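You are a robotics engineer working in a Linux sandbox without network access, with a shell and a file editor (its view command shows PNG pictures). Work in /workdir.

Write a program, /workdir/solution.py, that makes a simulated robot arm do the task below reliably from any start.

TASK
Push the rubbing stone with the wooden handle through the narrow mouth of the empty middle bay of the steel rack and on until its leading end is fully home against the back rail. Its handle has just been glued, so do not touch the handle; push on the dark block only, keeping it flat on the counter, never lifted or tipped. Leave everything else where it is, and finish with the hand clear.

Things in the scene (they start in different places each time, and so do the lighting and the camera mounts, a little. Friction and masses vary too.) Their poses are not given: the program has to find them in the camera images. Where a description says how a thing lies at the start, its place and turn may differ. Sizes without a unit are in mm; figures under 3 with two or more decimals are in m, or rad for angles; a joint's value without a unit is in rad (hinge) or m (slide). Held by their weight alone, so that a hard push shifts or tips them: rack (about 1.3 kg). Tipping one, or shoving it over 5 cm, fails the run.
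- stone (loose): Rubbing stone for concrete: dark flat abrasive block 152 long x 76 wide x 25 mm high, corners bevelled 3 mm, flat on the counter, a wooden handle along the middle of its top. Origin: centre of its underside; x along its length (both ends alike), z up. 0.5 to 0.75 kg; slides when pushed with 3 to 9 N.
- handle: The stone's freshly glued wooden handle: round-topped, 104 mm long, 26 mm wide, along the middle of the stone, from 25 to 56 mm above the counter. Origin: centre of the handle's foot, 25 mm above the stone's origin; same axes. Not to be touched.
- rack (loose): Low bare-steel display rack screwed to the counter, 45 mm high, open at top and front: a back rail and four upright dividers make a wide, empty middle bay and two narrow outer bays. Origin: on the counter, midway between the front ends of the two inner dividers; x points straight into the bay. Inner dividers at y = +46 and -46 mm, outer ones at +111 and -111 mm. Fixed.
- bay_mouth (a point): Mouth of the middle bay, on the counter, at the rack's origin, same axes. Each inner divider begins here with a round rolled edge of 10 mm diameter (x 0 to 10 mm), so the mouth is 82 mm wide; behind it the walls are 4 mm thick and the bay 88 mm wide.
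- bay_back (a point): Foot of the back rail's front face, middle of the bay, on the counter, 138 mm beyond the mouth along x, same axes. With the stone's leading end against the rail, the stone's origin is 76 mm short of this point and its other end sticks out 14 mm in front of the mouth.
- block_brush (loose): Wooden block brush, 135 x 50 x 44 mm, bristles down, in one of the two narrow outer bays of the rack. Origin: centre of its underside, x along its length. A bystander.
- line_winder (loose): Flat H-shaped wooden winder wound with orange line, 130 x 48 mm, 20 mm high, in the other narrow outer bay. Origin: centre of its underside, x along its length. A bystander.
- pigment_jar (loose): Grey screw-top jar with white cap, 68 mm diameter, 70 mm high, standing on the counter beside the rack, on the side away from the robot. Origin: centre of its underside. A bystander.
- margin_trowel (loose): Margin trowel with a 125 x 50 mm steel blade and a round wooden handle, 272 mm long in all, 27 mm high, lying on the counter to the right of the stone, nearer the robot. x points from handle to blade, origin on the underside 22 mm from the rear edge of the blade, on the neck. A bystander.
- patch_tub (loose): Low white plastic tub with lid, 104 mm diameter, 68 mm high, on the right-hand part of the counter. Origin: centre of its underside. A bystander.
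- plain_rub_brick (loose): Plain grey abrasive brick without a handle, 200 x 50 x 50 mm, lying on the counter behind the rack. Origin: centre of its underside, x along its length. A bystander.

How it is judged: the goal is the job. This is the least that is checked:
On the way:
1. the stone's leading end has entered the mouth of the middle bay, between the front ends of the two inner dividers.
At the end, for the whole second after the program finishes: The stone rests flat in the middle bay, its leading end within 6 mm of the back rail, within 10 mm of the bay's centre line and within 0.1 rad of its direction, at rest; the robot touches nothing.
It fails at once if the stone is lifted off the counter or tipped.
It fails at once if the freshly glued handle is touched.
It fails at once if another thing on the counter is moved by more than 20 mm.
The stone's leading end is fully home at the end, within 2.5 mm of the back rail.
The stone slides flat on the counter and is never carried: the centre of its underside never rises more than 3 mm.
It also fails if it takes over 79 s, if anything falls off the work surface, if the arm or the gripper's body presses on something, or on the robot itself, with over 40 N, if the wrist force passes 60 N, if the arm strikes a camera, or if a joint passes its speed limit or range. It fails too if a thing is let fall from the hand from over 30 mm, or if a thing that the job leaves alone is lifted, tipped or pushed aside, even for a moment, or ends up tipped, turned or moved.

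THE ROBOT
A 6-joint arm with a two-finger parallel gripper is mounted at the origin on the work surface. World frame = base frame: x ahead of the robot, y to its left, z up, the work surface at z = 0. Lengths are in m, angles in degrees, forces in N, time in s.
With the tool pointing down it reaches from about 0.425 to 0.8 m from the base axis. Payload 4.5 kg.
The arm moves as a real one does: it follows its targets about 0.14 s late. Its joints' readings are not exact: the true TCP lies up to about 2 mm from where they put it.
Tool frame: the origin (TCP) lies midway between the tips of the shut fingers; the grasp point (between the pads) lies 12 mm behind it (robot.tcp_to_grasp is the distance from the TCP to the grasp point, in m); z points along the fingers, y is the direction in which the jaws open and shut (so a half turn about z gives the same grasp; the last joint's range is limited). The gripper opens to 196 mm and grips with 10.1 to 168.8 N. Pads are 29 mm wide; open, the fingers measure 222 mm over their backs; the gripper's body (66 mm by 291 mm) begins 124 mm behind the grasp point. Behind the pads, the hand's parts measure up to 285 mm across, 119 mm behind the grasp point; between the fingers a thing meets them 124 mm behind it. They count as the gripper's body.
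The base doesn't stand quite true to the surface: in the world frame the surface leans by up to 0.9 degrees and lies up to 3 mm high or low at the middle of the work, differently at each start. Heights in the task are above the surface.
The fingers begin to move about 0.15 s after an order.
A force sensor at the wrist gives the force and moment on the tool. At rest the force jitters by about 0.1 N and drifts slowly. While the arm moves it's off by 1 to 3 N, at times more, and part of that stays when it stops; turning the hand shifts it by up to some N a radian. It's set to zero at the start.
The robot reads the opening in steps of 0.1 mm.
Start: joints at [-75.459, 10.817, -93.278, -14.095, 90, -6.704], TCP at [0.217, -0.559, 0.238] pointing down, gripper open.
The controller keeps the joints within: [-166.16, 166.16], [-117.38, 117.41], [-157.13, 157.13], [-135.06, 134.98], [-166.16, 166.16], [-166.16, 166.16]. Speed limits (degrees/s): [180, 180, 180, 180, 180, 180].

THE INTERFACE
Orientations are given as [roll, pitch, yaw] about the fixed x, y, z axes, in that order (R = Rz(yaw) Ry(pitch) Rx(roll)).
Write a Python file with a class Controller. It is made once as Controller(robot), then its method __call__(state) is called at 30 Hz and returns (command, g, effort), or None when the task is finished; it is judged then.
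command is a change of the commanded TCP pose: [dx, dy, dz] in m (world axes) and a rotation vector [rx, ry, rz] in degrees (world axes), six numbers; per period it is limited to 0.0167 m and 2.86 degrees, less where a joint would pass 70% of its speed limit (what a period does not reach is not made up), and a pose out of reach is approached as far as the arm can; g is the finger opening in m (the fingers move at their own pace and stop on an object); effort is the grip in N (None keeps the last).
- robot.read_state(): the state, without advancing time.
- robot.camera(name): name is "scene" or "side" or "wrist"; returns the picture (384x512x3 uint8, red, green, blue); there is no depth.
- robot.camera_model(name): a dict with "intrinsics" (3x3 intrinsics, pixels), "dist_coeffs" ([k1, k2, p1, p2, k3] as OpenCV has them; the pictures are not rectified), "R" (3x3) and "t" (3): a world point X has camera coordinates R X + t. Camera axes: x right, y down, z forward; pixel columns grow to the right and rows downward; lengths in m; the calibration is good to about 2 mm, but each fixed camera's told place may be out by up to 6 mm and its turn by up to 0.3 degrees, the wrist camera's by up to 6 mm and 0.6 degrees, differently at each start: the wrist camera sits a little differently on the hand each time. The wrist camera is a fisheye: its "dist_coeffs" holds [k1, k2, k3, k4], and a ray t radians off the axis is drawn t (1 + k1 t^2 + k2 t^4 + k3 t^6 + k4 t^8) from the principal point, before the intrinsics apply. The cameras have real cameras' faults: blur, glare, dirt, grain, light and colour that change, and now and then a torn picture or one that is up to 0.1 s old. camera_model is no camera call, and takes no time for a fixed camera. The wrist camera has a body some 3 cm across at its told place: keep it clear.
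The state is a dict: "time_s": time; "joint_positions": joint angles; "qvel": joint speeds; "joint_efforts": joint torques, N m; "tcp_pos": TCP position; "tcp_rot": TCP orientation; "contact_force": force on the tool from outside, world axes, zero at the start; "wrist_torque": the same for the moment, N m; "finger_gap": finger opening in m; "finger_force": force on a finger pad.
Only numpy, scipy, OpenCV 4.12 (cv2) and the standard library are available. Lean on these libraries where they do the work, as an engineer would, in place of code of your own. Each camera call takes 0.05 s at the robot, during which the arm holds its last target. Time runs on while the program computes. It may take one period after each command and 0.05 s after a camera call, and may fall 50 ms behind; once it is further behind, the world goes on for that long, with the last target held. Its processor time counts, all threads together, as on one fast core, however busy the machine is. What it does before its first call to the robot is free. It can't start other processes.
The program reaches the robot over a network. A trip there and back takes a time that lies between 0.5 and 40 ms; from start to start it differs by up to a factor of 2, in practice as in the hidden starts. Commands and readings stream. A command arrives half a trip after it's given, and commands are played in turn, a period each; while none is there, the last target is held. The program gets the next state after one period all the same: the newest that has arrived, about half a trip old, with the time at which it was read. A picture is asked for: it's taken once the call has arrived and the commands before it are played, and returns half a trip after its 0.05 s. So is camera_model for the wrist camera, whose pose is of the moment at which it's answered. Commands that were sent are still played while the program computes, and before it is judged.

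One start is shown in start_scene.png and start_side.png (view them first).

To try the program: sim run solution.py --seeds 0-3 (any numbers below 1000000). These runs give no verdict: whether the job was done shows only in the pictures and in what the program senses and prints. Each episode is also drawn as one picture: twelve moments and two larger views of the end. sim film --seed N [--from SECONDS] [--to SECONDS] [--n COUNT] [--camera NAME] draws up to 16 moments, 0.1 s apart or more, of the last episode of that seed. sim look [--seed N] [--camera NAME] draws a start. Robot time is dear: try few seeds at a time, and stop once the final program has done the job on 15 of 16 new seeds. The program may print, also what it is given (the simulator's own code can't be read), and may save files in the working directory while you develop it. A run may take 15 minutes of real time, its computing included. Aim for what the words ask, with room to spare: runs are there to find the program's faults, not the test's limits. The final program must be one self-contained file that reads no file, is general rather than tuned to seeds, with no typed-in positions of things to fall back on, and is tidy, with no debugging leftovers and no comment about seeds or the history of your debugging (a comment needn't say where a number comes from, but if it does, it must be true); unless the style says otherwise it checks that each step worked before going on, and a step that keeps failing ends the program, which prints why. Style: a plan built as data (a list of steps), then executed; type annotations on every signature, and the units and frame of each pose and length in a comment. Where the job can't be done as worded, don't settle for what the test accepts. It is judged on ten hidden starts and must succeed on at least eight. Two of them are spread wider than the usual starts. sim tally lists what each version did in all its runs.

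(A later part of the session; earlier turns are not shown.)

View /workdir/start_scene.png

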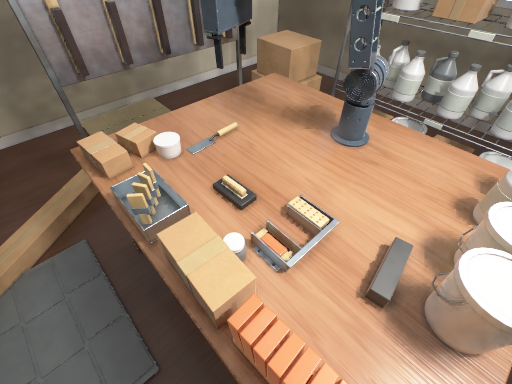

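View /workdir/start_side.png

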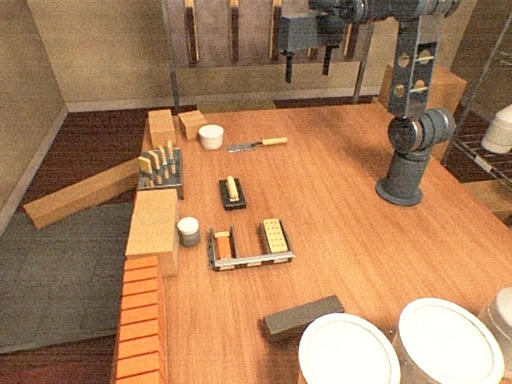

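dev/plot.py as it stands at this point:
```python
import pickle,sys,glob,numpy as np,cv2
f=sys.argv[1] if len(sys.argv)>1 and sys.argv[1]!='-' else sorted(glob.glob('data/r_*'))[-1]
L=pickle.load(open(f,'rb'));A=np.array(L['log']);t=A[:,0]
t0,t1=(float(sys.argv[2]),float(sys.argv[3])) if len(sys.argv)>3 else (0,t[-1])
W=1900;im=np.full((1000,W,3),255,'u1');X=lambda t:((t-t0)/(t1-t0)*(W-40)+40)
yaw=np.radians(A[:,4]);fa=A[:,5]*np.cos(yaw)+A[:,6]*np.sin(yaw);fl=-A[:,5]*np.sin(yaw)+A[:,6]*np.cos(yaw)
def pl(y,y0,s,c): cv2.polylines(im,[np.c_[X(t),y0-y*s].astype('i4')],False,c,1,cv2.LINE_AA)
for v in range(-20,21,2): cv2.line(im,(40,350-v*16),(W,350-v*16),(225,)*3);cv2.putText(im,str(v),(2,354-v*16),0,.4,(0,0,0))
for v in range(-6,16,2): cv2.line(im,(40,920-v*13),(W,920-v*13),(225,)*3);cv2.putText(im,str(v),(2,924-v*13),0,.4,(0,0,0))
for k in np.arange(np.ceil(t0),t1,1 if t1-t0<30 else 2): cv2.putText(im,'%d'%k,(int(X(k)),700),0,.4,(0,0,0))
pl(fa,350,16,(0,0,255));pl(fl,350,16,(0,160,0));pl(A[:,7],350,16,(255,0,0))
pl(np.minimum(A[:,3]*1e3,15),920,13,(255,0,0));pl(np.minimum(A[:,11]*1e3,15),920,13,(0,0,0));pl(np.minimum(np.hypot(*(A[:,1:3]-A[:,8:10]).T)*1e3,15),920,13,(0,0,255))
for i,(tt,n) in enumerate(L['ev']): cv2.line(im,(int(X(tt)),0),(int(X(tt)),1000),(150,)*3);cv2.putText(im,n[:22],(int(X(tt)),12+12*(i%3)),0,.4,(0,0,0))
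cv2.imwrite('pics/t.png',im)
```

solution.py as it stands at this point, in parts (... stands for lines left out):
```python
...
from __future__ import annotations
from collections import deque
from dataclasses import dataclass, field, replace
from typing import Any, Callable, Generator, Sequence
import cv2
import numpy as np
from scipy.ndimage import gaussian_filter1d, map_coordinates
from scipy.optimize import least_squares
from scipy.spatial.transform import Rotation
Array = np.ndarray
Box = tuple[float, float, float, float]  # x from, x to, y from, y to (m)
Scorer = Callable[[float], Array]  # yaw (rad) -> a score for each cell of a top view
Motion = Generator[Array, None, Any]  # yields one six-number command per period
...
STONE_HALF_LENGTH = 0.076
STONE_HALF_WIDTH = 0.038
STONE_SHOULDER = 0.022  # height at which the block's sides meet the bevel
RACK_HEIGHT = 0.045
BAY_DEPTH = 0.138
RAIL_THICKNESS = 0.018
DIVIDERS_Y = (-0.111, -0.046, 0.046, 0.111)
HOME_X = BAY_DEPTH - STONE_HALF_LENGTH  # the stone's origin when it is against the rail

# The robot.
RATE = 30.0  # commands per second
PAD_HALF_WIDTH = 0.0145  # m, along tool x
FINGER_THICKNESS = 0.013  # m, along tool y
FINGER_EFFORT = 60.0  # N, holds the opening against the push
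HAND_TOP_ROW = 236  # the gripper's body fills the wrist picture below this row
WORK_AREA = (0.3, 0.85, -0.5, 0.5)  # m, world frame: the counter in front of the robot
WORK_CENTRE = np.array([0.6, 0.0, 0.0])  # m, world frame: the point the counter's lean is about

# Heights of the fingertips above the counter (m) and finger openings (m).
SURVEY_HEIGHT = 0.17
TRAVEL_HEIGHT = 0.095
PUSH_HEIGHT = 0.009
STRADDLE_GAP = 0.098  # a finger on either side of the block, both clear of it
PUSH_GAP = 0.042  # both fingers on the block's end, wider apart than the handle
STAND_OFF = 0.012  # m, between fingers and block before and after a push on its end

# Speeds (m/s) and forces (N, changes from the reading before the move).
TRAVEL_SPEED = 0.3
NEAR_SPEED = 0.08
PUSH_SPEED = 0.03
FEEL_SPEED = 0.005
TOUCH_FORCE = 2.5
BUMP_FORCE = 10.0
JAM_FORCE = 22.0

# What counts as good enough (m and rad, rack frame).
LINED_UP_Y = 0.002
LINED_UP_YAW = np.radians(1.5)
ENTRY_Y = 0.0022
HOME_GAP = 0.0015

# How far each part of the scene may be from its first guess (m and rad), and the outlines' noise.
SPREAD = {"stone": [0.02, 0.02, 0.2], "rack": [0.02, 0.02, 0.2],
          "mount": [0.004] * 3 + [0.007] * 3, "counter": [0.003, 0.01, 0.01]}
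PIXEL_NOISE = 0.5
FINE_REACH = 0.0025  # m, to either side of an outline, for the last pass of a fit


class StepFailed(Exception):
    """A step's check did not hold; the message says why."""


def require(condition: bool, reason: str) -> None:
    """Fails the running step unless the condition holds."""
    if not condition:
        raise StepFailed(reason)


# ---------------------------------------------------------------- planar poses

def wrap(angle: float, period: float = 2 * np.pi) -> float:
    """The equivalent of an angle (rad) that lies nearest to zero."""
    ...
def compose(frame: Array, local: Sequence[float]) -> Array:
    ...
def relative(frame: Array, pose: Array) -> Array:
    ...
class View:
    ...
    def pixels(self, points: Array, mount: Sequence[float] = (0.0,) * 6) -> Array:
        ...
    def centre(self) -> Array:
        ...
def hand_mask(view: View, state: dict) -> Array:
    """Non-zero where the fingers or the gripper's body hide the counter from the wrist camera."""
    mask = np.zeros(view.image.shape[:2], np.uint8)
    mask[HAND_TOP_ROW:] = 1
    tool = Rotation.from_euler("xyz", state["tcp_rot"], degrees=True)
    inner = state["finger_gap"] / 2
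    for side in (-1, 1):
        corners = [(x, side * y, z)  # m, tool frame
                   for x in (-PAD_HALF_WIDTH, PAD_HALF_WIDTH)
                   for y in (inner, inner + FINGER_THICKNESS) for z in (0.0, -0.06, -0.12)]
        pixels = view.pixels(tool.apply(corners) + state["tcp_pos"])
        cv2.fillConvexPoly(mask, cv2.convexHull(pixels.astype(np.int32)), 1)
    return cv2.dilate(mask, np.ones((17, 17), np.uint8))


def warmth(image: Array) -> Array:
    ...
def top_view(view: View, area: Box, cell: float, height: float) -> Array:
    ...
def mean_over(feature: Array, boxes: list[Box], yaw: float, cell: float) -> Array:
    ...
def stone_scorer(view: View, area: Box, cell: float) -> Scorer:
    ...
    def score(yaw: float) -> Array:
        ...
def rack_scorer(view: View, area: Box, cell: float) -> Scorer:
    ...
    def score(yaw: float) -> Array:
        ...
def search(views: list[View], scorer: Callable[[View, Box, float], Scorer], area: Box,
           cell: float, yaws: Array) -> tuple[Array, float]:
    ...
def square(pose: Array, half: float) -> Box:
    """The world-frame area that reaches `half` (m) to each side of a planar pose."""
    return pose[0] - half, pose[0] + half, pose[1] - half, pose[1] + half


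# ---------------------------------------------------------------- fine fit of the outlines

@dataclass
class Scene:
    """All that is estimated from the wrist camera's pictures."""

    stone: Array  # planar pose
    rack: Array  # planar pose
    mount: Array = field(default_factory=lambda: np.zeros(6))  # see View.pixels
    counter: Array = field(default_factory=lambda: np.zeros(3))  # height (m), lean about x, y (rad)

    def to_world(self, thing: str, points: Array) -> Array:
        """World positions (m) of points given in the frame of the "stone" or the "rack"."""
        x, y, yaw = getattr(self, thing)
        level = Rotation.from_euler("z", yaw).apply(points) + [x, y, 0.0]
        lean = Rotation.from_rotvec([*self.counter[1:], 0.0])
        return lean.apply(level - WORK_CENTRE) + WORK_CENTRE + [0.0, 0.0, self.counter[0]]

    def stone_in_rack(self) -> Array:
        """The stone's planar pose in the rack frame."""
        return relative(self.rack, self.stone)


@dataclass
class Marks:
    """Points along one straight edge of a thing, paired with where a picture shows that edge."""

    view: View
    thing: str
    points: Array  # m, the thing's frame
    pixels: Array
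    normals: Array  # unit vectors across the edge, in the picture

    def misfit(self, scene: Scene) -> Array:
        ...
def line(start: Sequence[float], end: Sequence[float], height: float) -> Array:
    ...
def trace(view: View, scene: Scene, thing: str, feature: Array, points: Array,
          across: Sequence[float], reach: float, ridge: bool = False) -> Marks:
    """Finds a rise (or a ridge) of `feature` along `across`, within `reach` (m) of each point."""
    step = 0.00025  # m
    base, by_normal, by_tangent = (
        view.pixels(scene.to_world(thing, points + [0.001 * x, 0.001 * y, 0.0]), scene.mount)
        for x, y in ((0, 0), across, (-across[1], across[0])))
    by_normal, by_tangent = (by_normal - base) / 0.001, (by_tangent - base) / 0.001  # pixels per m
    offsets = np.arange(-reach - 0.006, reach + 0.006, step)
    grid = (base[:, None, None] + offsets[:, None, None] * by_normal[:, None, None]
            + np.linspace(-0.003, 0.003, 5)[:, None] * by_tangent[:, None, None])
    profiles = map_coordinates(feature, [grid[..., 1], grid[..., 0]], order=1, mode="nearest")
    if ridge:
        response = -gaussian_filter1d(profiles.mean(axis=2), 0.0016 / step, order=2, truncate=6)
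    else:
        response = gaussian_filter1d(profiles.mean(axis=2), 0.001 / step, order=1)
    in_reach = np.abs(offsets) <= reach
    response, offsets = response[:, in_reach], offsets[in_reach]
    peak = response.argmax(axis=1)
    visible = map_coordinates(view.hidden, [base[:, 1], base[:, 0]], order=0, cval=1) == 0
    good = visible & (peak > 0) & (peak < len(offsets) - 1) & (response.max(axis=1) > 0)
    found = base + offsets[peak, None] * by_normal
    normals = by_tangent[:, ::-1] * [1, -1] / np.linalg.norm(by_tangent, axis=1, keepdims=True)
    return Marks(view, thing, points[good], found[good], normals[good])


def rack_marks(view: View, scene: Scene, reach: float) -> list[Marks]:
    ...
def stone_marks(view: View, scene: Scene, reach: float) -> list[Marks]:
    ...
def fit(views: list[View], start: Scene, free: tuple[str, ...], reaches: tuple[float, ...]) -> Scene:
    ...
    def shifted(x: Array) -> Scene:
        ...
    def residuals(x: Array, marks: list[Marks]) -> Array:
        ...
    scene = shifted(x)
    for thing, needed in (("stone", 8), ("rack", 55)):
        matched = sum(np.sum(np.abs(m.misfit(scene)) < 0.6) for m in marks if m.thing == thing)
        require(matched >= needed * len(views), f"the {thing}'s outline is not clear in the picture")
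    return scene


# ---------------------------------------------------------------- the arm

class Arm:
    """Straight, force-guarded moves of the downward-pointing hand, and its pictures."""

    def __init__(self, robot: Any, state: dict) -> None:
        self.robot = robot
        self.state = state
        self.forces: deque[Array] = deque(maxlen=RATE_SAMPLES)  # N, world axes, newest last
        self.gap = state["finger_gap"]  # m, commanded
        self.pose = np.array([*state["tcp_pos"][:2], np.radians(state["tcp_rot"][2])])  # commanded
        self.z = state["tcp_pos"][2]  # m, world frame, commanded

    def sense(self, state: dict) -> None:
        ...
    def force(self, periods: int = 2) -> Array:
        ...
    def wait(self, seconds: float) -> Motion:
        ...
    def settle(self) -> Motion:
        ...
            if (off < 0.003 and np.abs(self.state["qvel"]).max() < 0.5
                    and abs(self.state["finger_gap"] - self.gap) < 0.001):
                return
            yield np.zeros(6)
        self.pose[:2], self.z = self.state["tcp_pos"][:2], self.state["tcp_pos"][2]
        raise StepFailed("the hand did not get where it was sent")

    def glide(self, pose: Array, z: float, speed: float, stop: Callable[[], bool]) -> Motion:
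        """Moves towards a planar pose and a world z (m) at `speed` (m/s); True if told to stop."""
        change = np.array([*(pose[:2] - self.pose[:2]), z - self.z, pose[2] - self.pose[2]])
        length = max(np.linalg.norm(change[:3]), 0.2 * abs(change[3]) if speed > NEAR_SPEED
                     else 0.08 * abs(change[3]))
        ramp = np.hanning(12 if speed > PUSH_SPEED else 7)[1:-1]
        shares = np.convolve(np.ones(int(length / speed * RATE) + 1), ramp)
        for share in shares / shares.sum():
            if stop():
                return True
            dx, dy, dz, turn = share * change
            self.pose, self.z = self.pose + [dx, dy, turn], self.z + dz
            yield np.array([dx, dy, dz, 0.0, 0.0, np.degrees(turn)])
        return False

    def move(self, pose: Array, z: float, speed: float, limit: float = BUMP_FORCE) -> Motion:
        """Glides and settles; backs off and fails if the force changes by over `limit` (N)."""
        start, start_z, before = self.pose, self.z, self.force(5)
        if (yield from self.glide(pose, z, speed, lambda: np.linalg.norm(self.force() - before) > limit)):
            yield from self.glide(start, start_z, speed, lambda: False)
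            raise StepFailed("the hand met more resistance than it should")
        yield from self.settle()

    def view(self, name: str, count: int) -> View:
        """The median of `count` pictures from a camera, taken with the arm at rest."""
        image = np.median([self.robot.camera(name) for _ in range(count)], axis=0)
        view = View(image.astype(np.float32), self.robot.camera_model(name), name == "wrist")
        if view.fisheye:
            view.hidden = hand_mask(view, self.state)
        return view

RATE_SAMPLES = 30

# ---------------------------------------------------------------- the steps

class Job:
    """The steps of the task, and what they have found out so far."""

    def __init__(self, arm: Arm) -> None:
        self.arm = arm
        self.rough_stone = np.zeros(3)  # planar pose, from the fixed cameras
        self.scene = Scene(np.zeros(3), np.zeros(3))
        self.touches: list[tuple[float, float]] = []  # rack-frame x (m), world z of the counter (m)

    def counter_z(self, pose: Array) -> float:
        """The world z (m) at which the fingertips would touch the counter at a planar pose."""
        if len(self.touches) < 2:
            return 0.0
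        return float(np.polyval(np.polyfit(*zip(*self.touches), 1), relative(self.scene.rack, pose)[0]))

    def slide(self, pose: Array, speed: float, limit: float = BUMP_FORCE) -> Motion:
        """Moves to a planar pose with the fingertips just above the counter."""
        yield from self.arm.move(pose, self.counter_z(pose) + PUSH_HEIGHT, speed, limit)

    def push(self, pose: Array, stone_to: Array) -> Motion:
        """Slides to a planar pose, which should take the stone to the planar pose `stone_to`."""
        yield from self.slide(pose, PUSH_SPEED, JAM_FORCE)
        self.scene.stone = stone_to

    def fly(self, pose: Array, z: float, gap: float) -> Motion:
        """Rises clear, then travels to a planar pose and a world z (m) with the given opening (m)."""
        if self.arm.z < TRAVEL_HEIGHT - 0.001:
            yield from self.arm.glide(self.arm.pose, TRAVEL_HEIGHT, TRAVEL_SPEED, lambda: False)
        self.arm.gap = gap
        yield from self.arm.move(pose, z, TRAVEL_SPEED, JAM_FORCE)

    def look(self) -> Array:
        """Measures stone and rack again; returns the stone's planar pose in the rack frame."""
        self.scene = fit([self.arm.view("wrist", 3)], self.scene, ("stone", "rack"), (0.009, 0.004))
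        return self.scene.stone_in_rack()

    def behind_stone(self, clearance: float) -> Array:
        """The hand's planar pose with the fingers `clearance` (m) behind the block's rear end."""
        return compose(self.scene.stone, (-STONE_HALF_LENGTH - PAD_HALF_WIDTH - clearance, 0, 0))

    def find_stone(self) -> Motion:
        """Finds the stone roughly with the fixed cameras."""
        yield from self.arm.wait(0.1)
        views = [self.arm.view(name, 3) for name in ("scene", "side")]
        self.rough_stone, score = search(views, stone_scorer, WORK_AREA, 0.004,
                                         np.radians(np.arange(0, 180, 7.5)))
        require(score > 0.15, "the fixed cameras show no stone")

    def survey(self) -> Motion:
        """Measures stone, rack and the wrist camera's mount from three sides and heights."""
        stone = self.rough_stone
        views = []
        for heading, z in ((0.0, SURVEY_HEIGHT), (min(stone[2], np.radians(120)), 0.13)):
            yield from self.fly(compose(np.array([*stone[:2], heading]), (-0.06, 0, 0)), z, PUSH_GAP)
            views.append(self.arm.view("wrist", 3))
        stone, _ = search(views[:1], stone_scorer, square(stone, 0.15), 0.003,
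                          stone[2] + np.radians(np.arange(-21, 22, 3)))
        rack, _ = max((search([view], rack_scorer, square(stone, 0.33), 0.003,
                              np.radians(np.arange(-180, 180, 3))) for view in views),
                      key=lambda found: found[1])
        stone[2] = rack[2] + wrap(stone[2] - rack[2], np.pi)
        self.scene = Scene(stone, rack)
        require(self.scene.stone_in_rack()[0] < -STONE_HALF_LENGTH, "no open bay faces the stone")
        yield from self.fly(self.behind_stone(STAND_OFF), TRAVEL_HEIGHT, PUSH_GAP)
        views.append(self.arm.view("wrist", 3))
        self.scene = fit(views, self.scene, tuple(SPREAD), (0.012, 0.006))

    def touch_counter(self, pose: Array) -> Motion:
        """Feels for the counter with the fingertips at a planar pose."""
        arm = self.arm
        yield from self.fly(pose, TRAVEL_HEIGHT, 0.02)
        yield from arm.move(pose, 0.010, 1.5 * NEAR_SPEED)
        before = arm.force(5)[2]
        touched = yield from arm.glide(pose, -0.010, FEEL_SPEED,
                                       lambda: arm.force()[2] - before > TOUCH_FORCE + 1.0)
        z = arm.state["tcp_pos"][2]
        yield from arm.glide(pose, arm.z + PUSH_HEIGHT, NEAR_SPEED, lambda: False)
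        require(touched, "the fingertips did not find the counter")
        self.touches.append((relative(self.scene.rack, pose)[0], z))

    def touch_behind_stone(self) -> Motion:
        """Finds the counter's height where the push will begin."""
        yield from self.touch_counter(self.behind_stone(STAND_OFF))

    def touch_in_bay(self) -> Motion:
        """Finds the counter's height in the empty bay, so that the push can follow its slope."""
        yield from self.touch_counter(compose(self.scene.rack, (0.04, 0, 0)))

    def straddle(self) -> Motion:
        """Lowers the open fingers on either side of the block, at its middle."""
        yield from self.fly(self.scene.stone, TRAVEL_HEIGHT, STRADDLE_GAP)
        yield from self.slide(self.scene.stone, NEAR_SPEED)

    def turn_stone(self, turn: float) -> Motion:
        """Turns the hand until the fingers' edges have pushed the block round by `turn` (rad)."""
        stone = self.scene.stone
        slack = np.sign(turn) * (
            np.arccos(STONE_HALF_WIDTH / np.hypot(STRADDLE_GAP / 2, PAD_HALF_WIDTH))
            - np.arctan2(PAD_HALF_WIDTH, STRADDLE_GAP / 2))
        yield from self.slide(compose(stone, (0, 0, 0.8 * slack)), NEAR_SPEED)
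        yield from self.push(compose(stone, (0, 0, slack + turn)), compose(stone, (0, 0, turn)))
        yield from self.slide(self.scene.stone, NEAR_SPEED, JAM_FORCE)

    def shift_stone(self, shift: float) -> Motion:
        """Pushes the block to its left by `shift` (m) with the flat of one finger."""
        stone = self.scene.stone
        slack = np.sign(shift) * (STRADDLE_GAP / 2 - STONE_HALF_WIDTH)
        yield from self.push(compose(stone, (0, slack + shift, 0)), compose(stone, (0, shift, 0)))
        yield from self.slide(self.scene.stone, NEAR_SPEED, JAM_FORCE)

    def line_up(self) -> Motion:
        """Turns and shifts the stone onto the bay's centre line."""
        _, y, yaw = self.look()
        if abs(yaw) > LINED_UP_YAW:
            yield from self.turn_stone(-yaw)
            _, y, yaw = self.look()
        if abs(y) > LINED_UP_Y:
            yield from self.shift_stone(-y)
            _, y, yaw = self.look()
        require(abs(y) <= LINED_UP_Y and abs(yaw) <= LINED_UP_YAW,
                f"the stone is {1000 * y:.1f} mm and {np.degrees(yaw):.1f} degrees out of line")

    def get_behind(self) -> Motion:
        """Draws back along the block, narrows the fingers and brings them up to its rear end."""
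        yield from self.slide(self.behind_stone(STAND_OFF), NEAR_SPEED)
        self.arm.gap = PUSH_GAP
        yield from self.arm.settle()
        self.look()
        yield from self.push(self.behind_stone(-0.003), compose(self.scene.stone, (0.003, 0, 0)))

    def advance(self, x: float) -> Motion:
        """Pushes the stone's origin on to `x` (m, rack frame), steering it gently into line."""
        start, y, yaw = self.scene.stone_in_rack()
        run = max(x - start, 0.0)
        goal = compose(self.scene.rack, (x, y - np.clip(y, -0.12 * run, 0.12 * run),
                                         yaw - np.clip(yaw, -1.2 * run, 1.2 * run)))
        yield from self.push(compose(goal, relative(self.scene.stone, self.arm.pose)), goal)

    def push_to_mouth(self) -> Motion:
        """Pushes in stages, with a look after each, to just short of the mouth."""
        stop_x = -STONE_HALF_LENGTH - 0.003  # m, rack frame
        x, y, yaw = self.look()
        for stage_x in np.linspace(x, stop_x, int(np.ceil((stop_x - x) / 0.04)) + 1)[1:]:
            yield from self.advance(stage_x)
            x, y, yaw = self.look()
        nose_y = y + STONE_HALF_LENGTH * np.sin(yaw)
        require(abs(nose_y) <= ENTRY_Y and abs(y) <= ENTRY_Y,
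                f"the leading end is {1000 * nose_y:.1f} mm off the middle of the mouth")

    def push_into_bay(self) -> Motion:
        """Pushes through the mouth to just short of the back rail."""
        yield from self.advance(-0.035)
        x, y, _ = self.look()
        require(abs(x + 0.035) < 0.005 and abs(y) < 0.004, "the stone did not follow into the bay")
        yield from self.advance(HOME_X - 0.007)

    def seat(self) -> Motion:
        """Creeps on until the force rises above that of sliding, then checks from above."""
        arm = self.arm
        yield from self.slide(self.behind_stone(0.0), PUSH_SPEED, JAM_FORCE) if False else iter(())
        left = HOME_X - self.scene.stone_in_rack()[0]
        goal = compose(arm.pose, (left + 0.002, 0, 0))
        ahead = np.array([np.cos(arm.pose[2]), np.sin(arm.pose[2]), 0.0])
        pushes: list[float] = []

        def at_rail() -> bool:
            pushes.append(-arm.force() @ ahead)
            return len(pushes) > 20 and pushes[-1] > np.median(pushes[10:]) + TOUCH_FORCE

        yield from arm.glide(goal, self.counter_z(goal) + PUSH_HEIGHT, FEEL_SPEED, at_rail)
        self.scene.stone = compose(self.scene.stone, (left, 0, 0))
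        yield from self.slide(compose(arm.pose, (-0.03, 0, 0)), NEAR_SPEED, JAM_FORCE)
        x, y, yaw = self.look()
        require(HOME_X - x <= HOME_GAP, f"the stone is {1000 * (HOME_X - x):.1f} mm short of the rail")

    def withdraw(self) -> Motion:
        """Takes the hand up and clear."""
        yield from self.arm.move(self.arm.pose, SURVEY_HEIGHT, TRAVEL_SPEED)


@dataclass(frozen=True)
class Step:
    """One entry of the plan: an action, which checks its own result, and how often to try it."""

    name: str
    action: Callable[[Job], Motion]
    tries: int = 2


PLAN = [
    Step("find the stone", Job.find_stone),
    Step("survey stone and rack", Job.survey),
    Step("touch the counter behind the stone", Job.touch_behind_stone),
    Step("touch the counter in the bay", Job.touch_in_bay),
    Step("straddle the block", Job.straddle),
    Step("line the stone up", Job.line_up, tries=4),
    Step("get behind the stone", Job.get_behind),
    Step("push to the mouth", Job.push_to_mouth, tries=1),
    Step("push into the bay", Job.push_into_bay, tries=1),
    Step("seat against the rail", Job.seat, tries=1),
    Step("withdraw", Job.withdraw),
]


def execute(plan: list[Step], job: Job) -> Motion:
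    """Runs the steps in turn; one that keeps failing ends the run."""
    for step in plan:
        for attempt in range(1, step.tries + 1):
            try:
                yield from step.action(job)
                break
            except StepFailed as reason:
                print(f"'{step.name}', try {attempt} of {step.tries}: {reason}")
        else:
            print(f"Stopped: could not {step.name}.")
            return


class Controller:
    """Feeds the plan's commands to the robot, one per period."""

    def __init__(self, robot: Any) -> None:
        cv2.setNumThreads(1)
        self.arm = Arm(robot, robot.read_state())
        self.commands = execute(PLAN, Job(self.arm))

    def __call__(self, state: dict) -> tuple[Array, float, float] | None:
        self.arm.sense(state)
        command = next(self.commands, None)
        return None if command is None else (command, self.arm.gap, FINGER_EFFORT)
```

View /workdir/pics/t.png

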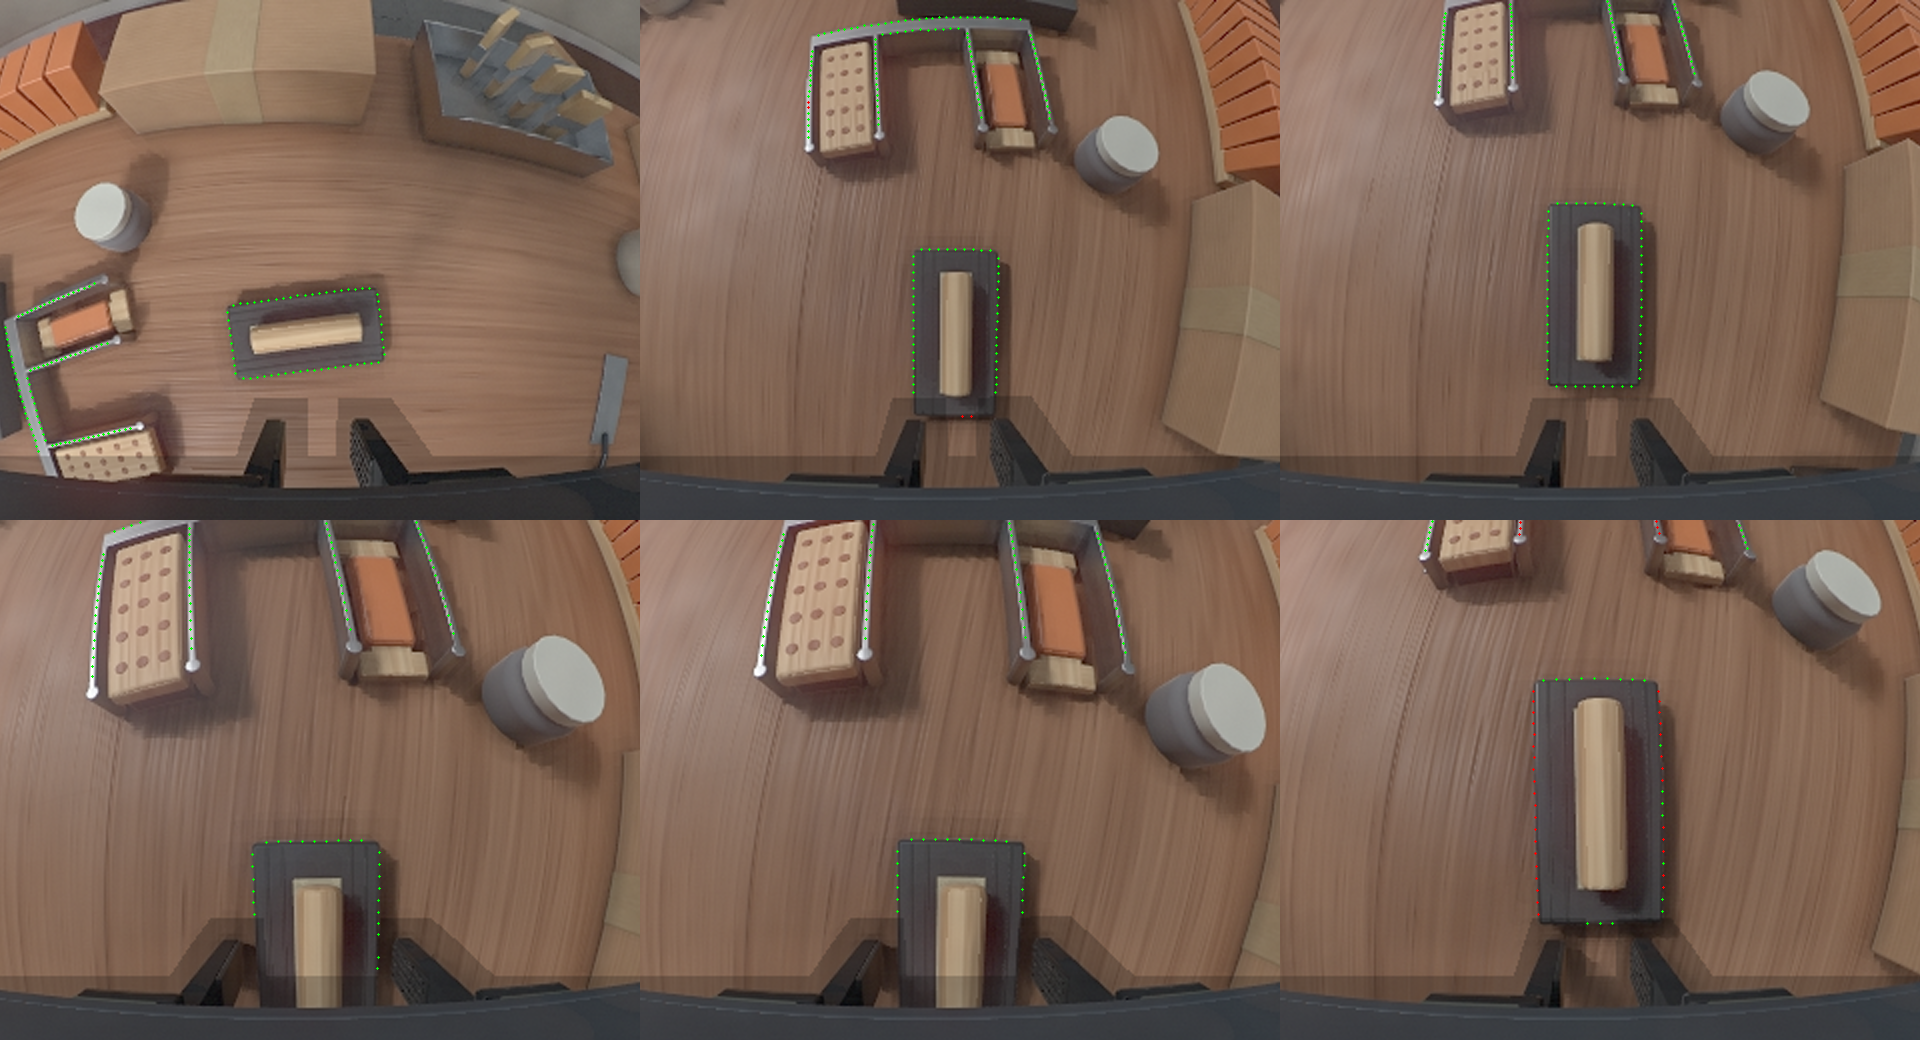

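```bash
cd /workdir; python3 - <<'E'
s=open('solution.py').read()
def rep(a,b):
    global s
    assert s.count(a)==1,(s.count(a),a)
    s=s.replace(a,b)
def between(a,b,new):
    global s
    i=s.index(a);j=s.index(b,i);s=s[:i]+new+s[j:]
between("# Heights of the fingertips","class StepFailed",'''# Heights of the fingertips above the counter (m) and finger openings (m).
SURVEY_HEIGHTS = (0.17, 0.13)
TRAVEL_HEIGHT = 0.095
COUNTER_RANGE = 0.010  # the counter lies within this of world z = 0
PUSH_HEIGHT = 0.009
FEEL_GAP = 0.02
STRADDLE_GAP = 0.098  # a finger on either side of the block, both clear of it
PUSH_GAP = 0.042  # both fingers on the block's end, wider apart than the handle
STAND_OFF = 0.012  # m, between the fingers and the block's end when they are not pushing

# Speeds (m/s) and forces (N, as changes from the reading before).
TRAVEL_SPEED = 0.3
NEAR_SPEED = 0.1
PUSH_SPEED = 0.03
FEEL_SPEED = 0.005
SEAT_SPEED = 0.003
TOUCH_FORCE = 3.0
RAIL_FORCE = 2.0
BUMP_FORCE = 10.0
JAM_FORCE = 22.0

# Steering and checks, all in the rack frame.
MAX_DRIFT = 0.12  # m sideways per m pushed: the block stays put on both fingers
MAX_CURVE = 1.2  # rad per m pushed, likewise
MOUTH_X = -STONE_HALF_LENGTH - 0.006  # m, the stone's origin at the last look before it enters
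ENTRY_Y = 0.002  # m, of the 3 mm that the mouth leaves on each side
ENTRY_YAW = np.radians(1.2)
HOME_GAP = 0.0015  # m, between the leading end and the rail

# How far each part of the scene may be from its first guess (m and rad, laid out as in Scene).
SURVEY_SPREAD = {"stone": [0.02, 0.02, 0.2], "rack": [0.02, 0.02, 0.2],
                 "mount": [0.004] * 3 + [0.007] * 3, "counter": [0.003, 0.01, 0.01]}
TRACK_SPREAD = {"stone": [0.005, 0.005, 0.1], "rack": [0.0005, 0.0005, 0.002]}
PIXEL_NOISE = 0.5
FINE_REACH = 0.0025  # m, to either side of an outline, for the last pass of a fit


''')
rep('''    mask = np.zeros(view.image.shape[:2], np.uint8)
    mask[HAND_TOP_ROW:] = 1
''','''    mask = np.zeros(view.image.shape[:2], np.uint8)
    mask[0] = mask[HAND_TOP_ROW:] = 1
''')
rep('"""Non-zero where the fingers or the gripper\'s body hide the counter from the wrist camera."""','"""Non-zero on and near the fingers, the gripper\'s body and the wrist picture\'s top edge."""')
rep('''    normals: Array  # unit vectors across the edge, in the picture
''','''    normals: Array  # unit vectors across the edge, in the picture
    sought: int  # how many of the edge's points were in sight, found or not
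''')
rep("found[good], normals[good])","found[good], normals[good], int(visible.sum()))")
between("def fit(","# ---------------------------------------------------------------- the arm",'''def fit(views: list[View], start: Scene, spreads: dict[str, list[float]],
        needed: tuple[str, ...]) -> Scene:
    """Adjusts the parts of the scene named in `spreads` until its outlines lie on the pictures'.

    Fails unless most of the visible outline of each thing in `needed` is matched.
    """
    spread = np.concatenate(list(spreads.values()))
    splits = np.cumsum([len(part) for part in spreads.values()])[:-1]

    def shifted(x: Array) -> Scene:
        changes = zip(spreads, np.split(x * spread, splits))
        return replace(start, **{name: getattr(start, name) + change for name, change in changes})

    def residuals(x: Array, marks: list[Marks]) -> Array:
        scene = shifted(x)
        return np.concatenate([m.misfit(scene) / PIXEL_NOISE for m in marks] + [x])

    x = np.zeros(len(spread))
    for reach, loss in ((0.012, "soft_l1"), (0.005, "soft_l1"), (FINE_REACH, "cauchy")):
        marks = [m for view in views for finder in (rack_marks, stone_marks)
                 for m in finder(view, shifted(x), reach) if len(m.points)]
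        x = least_squares(residuals, x, args=(marks,), loss=loss, max_nfev=10, ftol=1e-4).x
    scene = shifted(x)
    for thing in needed:
        own = [m for m in marks if m.thing == thing]
        matched = sum(np.sum(np.abs(m.misfit(scene)) < 1.5 * PIXEL_NOISE) for m in own)
        require(matched >= max(6, 0.6 * sum(m.sought for m in own)),
                f"the {thing}'s outline is not clear in the wrist picture")
    return scene


''')
rep("maxlen=RATE_SAMPLES","maxlen=5")
rep("\nRATE_SAMPLES = 30\n","\n")
between("    def glide(","    def view(",'''    def glide(self, pose: Array, z: float, speed: float,
              stop: Callable[[], bool] = lambda: False) -> Motion:
        """Moves towards a planar pose and a world z (m) at `speed` (m/s); True if `stop` ended it."""
        change = np.array([*(pose[:2] - self.pose[:2]), z - self.z, pose[2] - self.pose[2]])
        seconds = max(np.linalg.norm(change[:3]) / speed,
                      abs(change[3]) / min(speed / STONE_HALF_LENGTH, MAX_TURN_RATE))
        ramp = np.hanning(12 if speed > PUSH_SPEED else 7)[1:-1]
        shares = np.convolve(np.ones(int(seconds * RATE) + 1), ramp)
        for share in shares / shares.sum():
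            if stop():
                return True
            dx, dy, dz, turn = share * change
            self.pose, self.z = self.pose + [dx, dy, turn], self.z + dz
            yield np.array([dx, dy, dz, 0.0, 0.0, np.degrees(turn)])
        return False

    def move(self, pose: Array, z: float, speed: float, limit: float = BUMP_FORCE) -> Motion:
        """Glides and settles; backs off and fails if the force changes by over `limit` (N)."""
        start, start_z, before = self.pose.copy(), self.z, self.force(5)

        def blocked() -> bool:
            return np.linalg.norm(self.force() - before) > limit

        if (yield from self.glide(pose, z, speed, blocked)):
            yield from self.glide(start, start_z, speed)
            yield from self.settle()
            raise StepFailed("the hand met more resistance than it should")
        yield from self.settle()

    def set_gap(self, gap: float) -> Motion:
        """Changes the finger opening (m) and waits for it."""
        self.gap = gap
        yield from self.settle()

''')
rep('''def view(self, name: str, count: int) -> View:
        """The median of `count` pictures from a camera, taken with the arm at rest."""
        image = np.median([self.robot.camera(name) for _ in range(count)], axis=0)''','''def view(self, name: str) -> View:
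        """The median of three pictures from a camera, taken with the arm at rest."""
        image = np.median([self.robot.camera(name) for _ in range(3)], axis=0)''')
rep("PAD_HALF_WIDTH = 0.0145","MAX_TURN_RATE = 1.3  # rad/s, of the hand\nPAD_HALF_WIDTH = 0.0145")
between("class Job:","class Controller:",'''class Job:
    """The steps of the task, and what they have found out so far."""

    def __init__(self, arm: Arm) -> None:
        self.arm = arm
        self.rough_stone = np.zeros(3)  # planar pose, from the fixed cameras
        self.surveyed_rack = np.zeros(3)  # planar pose
        self.scene = Scene(np.zeros(3), np.zeros(3))
        self.touches: list[tuple[float, float]] = []  # rack-frame x (m), world z of the counter (m)
        self.pusher = np.zeros(3)  # planar pose of the hand in the stone frame, while it pushes

    # Helpers.

    def push_z(self, pose: Array) -> float:
        """The world z (m) that keeps the fingertips just above the counter at a planar pose."""
        slope_line = np.polyfit(*zip(*self.touches), 1)
        return float(np.polyval(slope_line, relative(self.scene.rack, pose)[0])) + PUSH_HEIGHT

    def slide(self, pose: Array, limit: float = BUMP_FORCE) -> Motion:
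        """Moves to a planar pose just above the counter, with no load expected above `limit` (N)."""
        yield from self.arm.move(pose, self.push_z(pose), NEAR_SPEED, limit)

    def push(self, pose: Array, stone_to: Array) -> Motion:
        """Moves slowly to a planar pose, which should take the stone to the planar pose `stone_to`."""
        yield from self.arm.move(pose, self.push_z(pose), PUSH_SPEED, JAM_FORCE)
        self.scene.stone = stone_to

    def fly(self, pose: Array, z: float = TRAVEL_HEIGHT) -> Motion:
        """Rises clear of everything, then travels to a planar pose and a world z (m)."""
        if self.arm.z < TRAVEL_HEIGHT - 0.001:
            yield from self.arm.glide(self.arm.pose, TRAVEL_HEIGHT, TRAVEL_SPEED)
        self.arm.gap = FEEL_GAP
        yield from self.arm.move(pose, z, TRAVEL_SPEED, JAM_FORCE)

    def look(self, needed: tuple[str, ...] = ("stone",)) -> Array:
        """Measures the stone again and returns its planar pose in the rack frame."""
        guess = replace(self.scene, rack=self.surveyed_rack)
        self.scene = fit([self.arm.view("wrist")], guess, TRACK_SPREAD, needed)
        return self.scene.stone_in_rack()

    def behind_stone(self, clearance: float) -> Array:
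        """The hand's planar pose with the fingers `clearance` (m) behind the block's rear end."""
        return compose(self.scene.stone, (-STONE_HALF_LENGTH - PAD_HALF_WIDTH - clearance, 0, 0))

    def touch_counter(self, pose: Array) -> Motion:
        """Feels for the counter with the fingertips at a planar pose."""
        arm = self.arm
        yield from self.fly(pose)
        yield from arm.move(pose, COUNTER_RANGE, NEAR_SPEED)
        before = arm.force(5)[2]
        touched = yield from arm.glide(pose, -COUNTER_RANGE, FEEL_SPEED,
                                       lambda: arm.force()[2] - before > TOUCH_FORCE)
        z = arm.state["tcp_pos"][2]
        yield from arm.glide(pose, z + PUSH_HEIGHT, PUSH_SPEED)
        require(touched, "the fingertips did not find the counter")
        self.touches.append((relative(self.scene.rack, pose)[0], z))

    def turn_stone(self, turn: float) -> Motion:
        """Turns the straddling hand until its fingers' edges have pushed the block round (rad)."""
        stone = self.scene.stone
        slack = np.sign(turn) * (
            np.arccos(STONE_HALF_WIDTH / np.hypot(STRADDLE_GAP / 2, PAD_HALF_WIDTH))
            - np.arctan2(PAD_HALF_WIDTH, STRADDLE_GAP / 2))
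        yield from self.push(compose(stone, (0, 0, slack + turn)), compose(stone, (0, 0, turn)))
        yield from self.slide(self.scene.stone, JAM_FORCE)

    def shift_stone(self, shift: float) -> Motion:
        """Pushes the straddled block to its left by `shift` (m) with the flat of one finger."""
        stone = self.scene.stone
        slack = np.sign(shift) * (STRADDLE_GAP / 2 - STONE_HALF_WIDTH)
        yield from self.push(compose(stone, (0, slack + shift, 0)), compose(stone, (0, shift, 0)))
        yield from self.slide(self.scene.stone, JAM_FORCE)

    def advance(self, to_x: float) -> Motion:
        """Pushes the stone's origin on to `to_x` (m, rack frame), steering it gently into line."""
        x, y, yaw = self.scene.stone_in_rack()
        run = max(to_x - x, 0.0)
        goal = compose(self.scene.rack, (x + run, y - np.clip(y, -MAX_DRIFT * run, MAX_DRIFT * run),
                                         yaw - np.clip(yaw, -MAX_CURVE * run, MAX_CURVE * run)))
        self.pusher = relative(self.scene.stone, self.arm.pose)
        yield from self.push(compose(goal, self.pusher), goal)

    # Steps.

    def find_stone(self) -> Motion:
        """Finds the stone roughly with the fixed cameras."""
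        yield from self.arm.wait(0.1)
        views = [self.arm.view(name) for name in ("scene", "side")]
        self.rough_stone, score = search(views, stone_scorer, WORK_AREA, 0.004,
                                         np.radians(np.arange(0, 180, 7.5)))
        require(score > 0.15, "the fixed cameras show no stone")

    def survey(self) -> Motion:
        """Measures stone, rack and the wrist camera's mount from three places above them."""
        stone = self.rough_stone
        views = []
        for heading, z in zip((0.0, min(stone[2], np.radians(120))), SURVEY_HEIGHTS):
            yield from self.fly(compose(np.array([*stone[:2], heading]), (-0.05, 0, 0)), z)
            views.append(self.arm.view("wrist"))
        stone, _ = search(views[:1], stone_scorer, square(stone, 0.15), 0.003,
                          stone[2] + np.radians(np.arange(-21, 22, 3)))
        racks = [search([view], rack_scorer, square(stone, 0.33), 0.003,
                        np.radians(np.arange(-180, 180, 3))) for view in views]
        rack, _ = max(racks, key=lambda found: found[1])
        stone[2] = rack[2] + wrap(stone[2] - rack[2], np.pi)  # the leading end is the one at the rack
        require(relative(rack, stone)[0] < -STONE_HALF_LENGTH, "no open bay faces the stone")
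        yield from self.fly(compose(rack, (-0.09, 0, 0)))
        views.append(self.arm.view("wrist"))
        self.scene = fit(views, Scene(stone, rack), SURVEY_SPREAD, ("stone", "rack"))
        self.surveyed_rack = self.scene.rack

    def touch_in_bay(self) -> Motion:
        """Finds the counter's height in the empty bay."""
        yield from self.touch_counter(compose(self.scene.rack, (0.03, 0, 0)))

    def touch_behind_stone(self) -> Motion:
        """Finds the counter's height behind the stone, so that the push can follow its slope."""
        yield from self.touch_counter(self.behind_stone(STAND_OFF))

    def straddle(self) -> Motion:
        """Opens the fingers behind the block and brings them along its sides to its middle."""
        yield from self.slide(self.behind_stone(STAND_OFF), JAM_FORCE)
        yield from self.arm.set_gap(STRADDLE_GAP)
        self.look()
        yield from self.slide(self.scene.stone)

    def line_up(self) -> Motion:
        """Turns and shifts the stone until the push from behind can easily steer out the rest."""
        x, y, yaw = self.look()
        run = max(MOUTH_X - x, 0.0)
        y_limit = 0.75 * ENTRY_Y + 0.2 * MAX_DRIFT * run
        yaw_limit = ENTRY_YAW + 0.25 * MAX_CURVE * run
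        if abs(yaw) > yaw_limit:
            yield from self.turn_stone(-yaw)
            _, y, yaw = self.look()
        if abs(y) > y_limit:
            yield from self.shift_stone(-y)
            _, y, yaw = self.look()
        require(abs(y) <= y_limit and abs(yaw) <= yaw_limit,
                f"the stone is {1000 * y:.1f} mm and {np.degrees(yaw):.1f} degrees out of line")

    def get_behind(self) -> Motion:
        """Draws back along the block, narrows the fingers and brings them onto its rear end."""
        bite = 0.003  # m that the block is pushed, to seat it on both fingers
        yield from self.slide(self.behind_stone(STAND_OFF))
        yield from self.arm.set_gap(PUSH_GAP)
        self.look()
        yield from self.push(self.behind_stone(-bite), compose(self.scene.stone, (bite, 0, 0)))

    def push_to_mouth(self) -> Motion:
        """Pushes in stages, with a look after each, to just short of the mouth."""
        x, y, yaw = self.look()
        stages = int(np.ceil(max(MOUTH_X - x, 0.0) / 0.04))
        for to_x in np.linspace(x, MOUTH_X, stages + 1)[1:]:
            yield from self.advance(to_x)
            _, y, yaw = self.look()
        nose_y = y + STONE_HALF_LENGTH * np.sin(yaw)
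        require(abs(nose_y) <= ENTRY_Y and abs(yaw) <= ENTRY_YAW,
                f"the leading end is {1000 * nose_y:.1f} mm and {np.degrees(yaw):.1f} degrees off")

    def push_into_bay(self) -> Motion:
        """Pushes through the mouth, looks once more, and goes on to just short of the back rail."""
        yield from self.advance(-0.035)
        _, y, yaw = self.look()
        require(abs(y) < 0.005 and abs(yaw) < 0.06, "the stone has turned aside in the mouth")
        yield from self.advance(HOME_X - 0.006)

    def seat(self) -> Motion:
        """Creeps on until the force rises above that of sliding, backs off and checks the gap."""
        arm = self.arm
        yield from self.push(compose(self.scene.stone, self.pusher), self.scene.stone)
        left = HOME_X - self.scene.stone_in_rack()[0]
        goal = compose(arm.pose, (left + 0.002, 0, 0))
        ahead = np.array([np.cos(arm.pose[2]), np.sin(arm.pose[2]), 0.0])
        loads: list[float] = []  # N, against the push, one per period

        def at_rail() -> bool:
            loads.append(-arm.force() @ ahead)
            return len(loads) > 25 and loads[-1] > np.median(loads[15:]) + RAIL_FORCE

        yield from arm.glide(goal, self.push_z(goal), SEAT_SPEED, at_rail)
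        self.scene.stone = compose(self.scene.stone, (left, 0, 0))
        yield from self.slide(self.behind_stone(0.03), JAM_FORCE)
        x, y, yaw = self.look(("stone", "rack"))
        require(HOME_X - x <= HOME_GAP, f"the stone is {1000 * (HOME_X - x):.1f} mm short of the rail")
        require(abs(y) < 0.007 and abs(yaw) < 0.07, "the stone lies askew in the bay")

    def withdraw(self) -> Motion:
        """Takes the hand up and clear."""
        yield from self.fly(self.arm.pose, SURVEY_HEIGHTS[0])


# ---------------------------------------------------------------- the plan

Action = Callable[[Job], Motion]


@dataclass(frozen=True)
class Step:
    """One entry of the plan. Its action checks its own result and raises StepFailed."""

    name: str
    action: Action
    tries: int = 2
    before_retry: tuple[Action, ...] = ()


PLAN = [
    Step("find the stone", Job.find_stone),
    Step("survey stone and rack", Job.survey),
    Step("touch the counter in the bay", Job.touch_in_bay),
    Step("touch the counter behind the stone", Job.touch_behind_stone),
    Step("straddle the block", Job.straddle),
    Step("line the stone up", Job.line_up, tries=4),
    Step("get behind the stone", Job.get_behind),
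    Step("push to the mouth", Job.push_to_mouth,
         before_retry=(Job.straddle, Job.line_up, Job.get_behind)),
    Step("push into the bay", Job.push_into_bay),
    Step("seat the stone against the rail", Job.seat),
    Step("withdraw", Job.withdraw),
]


def execute(plan: list[Step], job: Job) -> Motion:
    """Runs the steps in turn; one that keeps failing ends the run."""
    for step in plan:
        for attempt in range(step.tries):
            try:
                for action in (*(step.before_retry if attempt else ()), step.action):
                    yield from action(job)
                break
            except StepFailed as reason:
                print(f"{step.name}, try {attempt + 1} of {step.tries}: {reason}")
        else:
            print(f"Stopped: could not {step.name}.")
            return
    print("Done: the stone is home against the back rail.")


''')
open('solution.py','w').write(s)
s=open('dev/tail.py').read()
open('dev/tail.py','w').write(s)
E
cat solution.py dev/tail.py > dev/dbg.py; sim run dev/dbg.py --seeds 2; python3 dev/plot.py
```

View /workdir/pics/t.png

```text
seed 2: ran (53.07 s, 3.27 s of it while the program computed)
  peaks (forces smoothed over 0.04 s; joint_speed as a share of its limit): {'wrist_N': 32.81, 'joint_speed': 0.42}
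  printed:
    0.0 find the stone
    0.1 survey stone and rack
       8.5 fit exp [-162.57   14.52  -22.5 ] got [-164.35   15.75  -25.35] rack [573.12  84.55  79.18] hand-in-stone [67.65 19.12 24.17] [-0.23  1.85  1.97] [-0.24  0.39 -0.16] [-0.74  0.31 -0.23]
    8.5 touch the counter in the bay
    14.4 touch the counter behind the stone
    21.4 straddle the block
       22.7 fit exp [-164.35   15.75  -25.35] got [-164.5    15.81  -25.51] rack [572.61  84.65  79.2 ] hand-in-stone [-102.14   -0.65    0.14]
    24.7 line the stone up
       24.7 fit exp [-164.5    16.27  -25.49] got [-164.64   16.08  -25.57] rack [572.69  84.84  79.19] hand-in-stone [ 0.05 -0.26  0.07]
       28.8 fit exp [-164.43   16.53    0.01] got [-165.87   15.32   -1.43] rack [572.95  84.58  79.2 ] hand-in-stone [1.42 1.12 1.42]
       31.3 fit exp [-166.26    0.12   -1.42] got [-166.8    -0.68   -1.89] rack [572.87  84.59  79.19] hand-in-stone [0.53 0.61 0.46]
    31.3 get behind the stone
       33.8 fit exp [-166.8    -0.47   -1.88] got [-166.48   -0.71   -1.92] rack [572.95  84.58  79.18] hand-in-stone [-102.82   -0.      0.03]
    35.1 push to the mouth
       35.1 fit exp [-163.49   -0.64   -1.91] got [-164.67   -1.32   -2.31] rack [572.97  84.57  79.18] hand-in-stone [-89.34  -0.05   0.4 ]
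       36.8 fit exp [-137.11    0.15   -0.41] got [-137.11   -0.23   -0.49] rack [572.93  84.58  79.19] hand-in-stone [-89.34   0.06   0.46]
       38.5 fit exp [-109.56    0.17    0.01] got [-109.52    0.04   -0.06] rack [572.92  84.58  79.2 ] hand-in-stone [-89.38  -0.04   0.51]
       40.2 fit exp [-82.     0.17   0.02] got [-81.59   0.44  -0.03] rack [573.    84.57  79.21] hand-in-stone [-89.79  -0.42   0.53]
    40.2 push into the bay
       42.5 fit exp [-35.     0.1    0.03] got [-35.51  -0.24  -0.  ] rack [572.96  84.84  79.19] hand-in-stone [-89.53  -0.32   0.55]
    46.4 seat the stone against the rail
       49.9 fit exp [62.26  0.22  0.01] got [61.09 -0.22 -0.05] rack [572.82  84.39  79.2 ] hand-in-stone [-119.13    0.08    0.04]
    49.9 withdraw
    Done: the stone is home against the back rail.
    /workdir/data/r_9214379888.pkl [[  30.      0.46]
     [-256.98   -2.49]]
seed 2 drawn, picture: /workdir/pics/film_10_2.png
1 run
```

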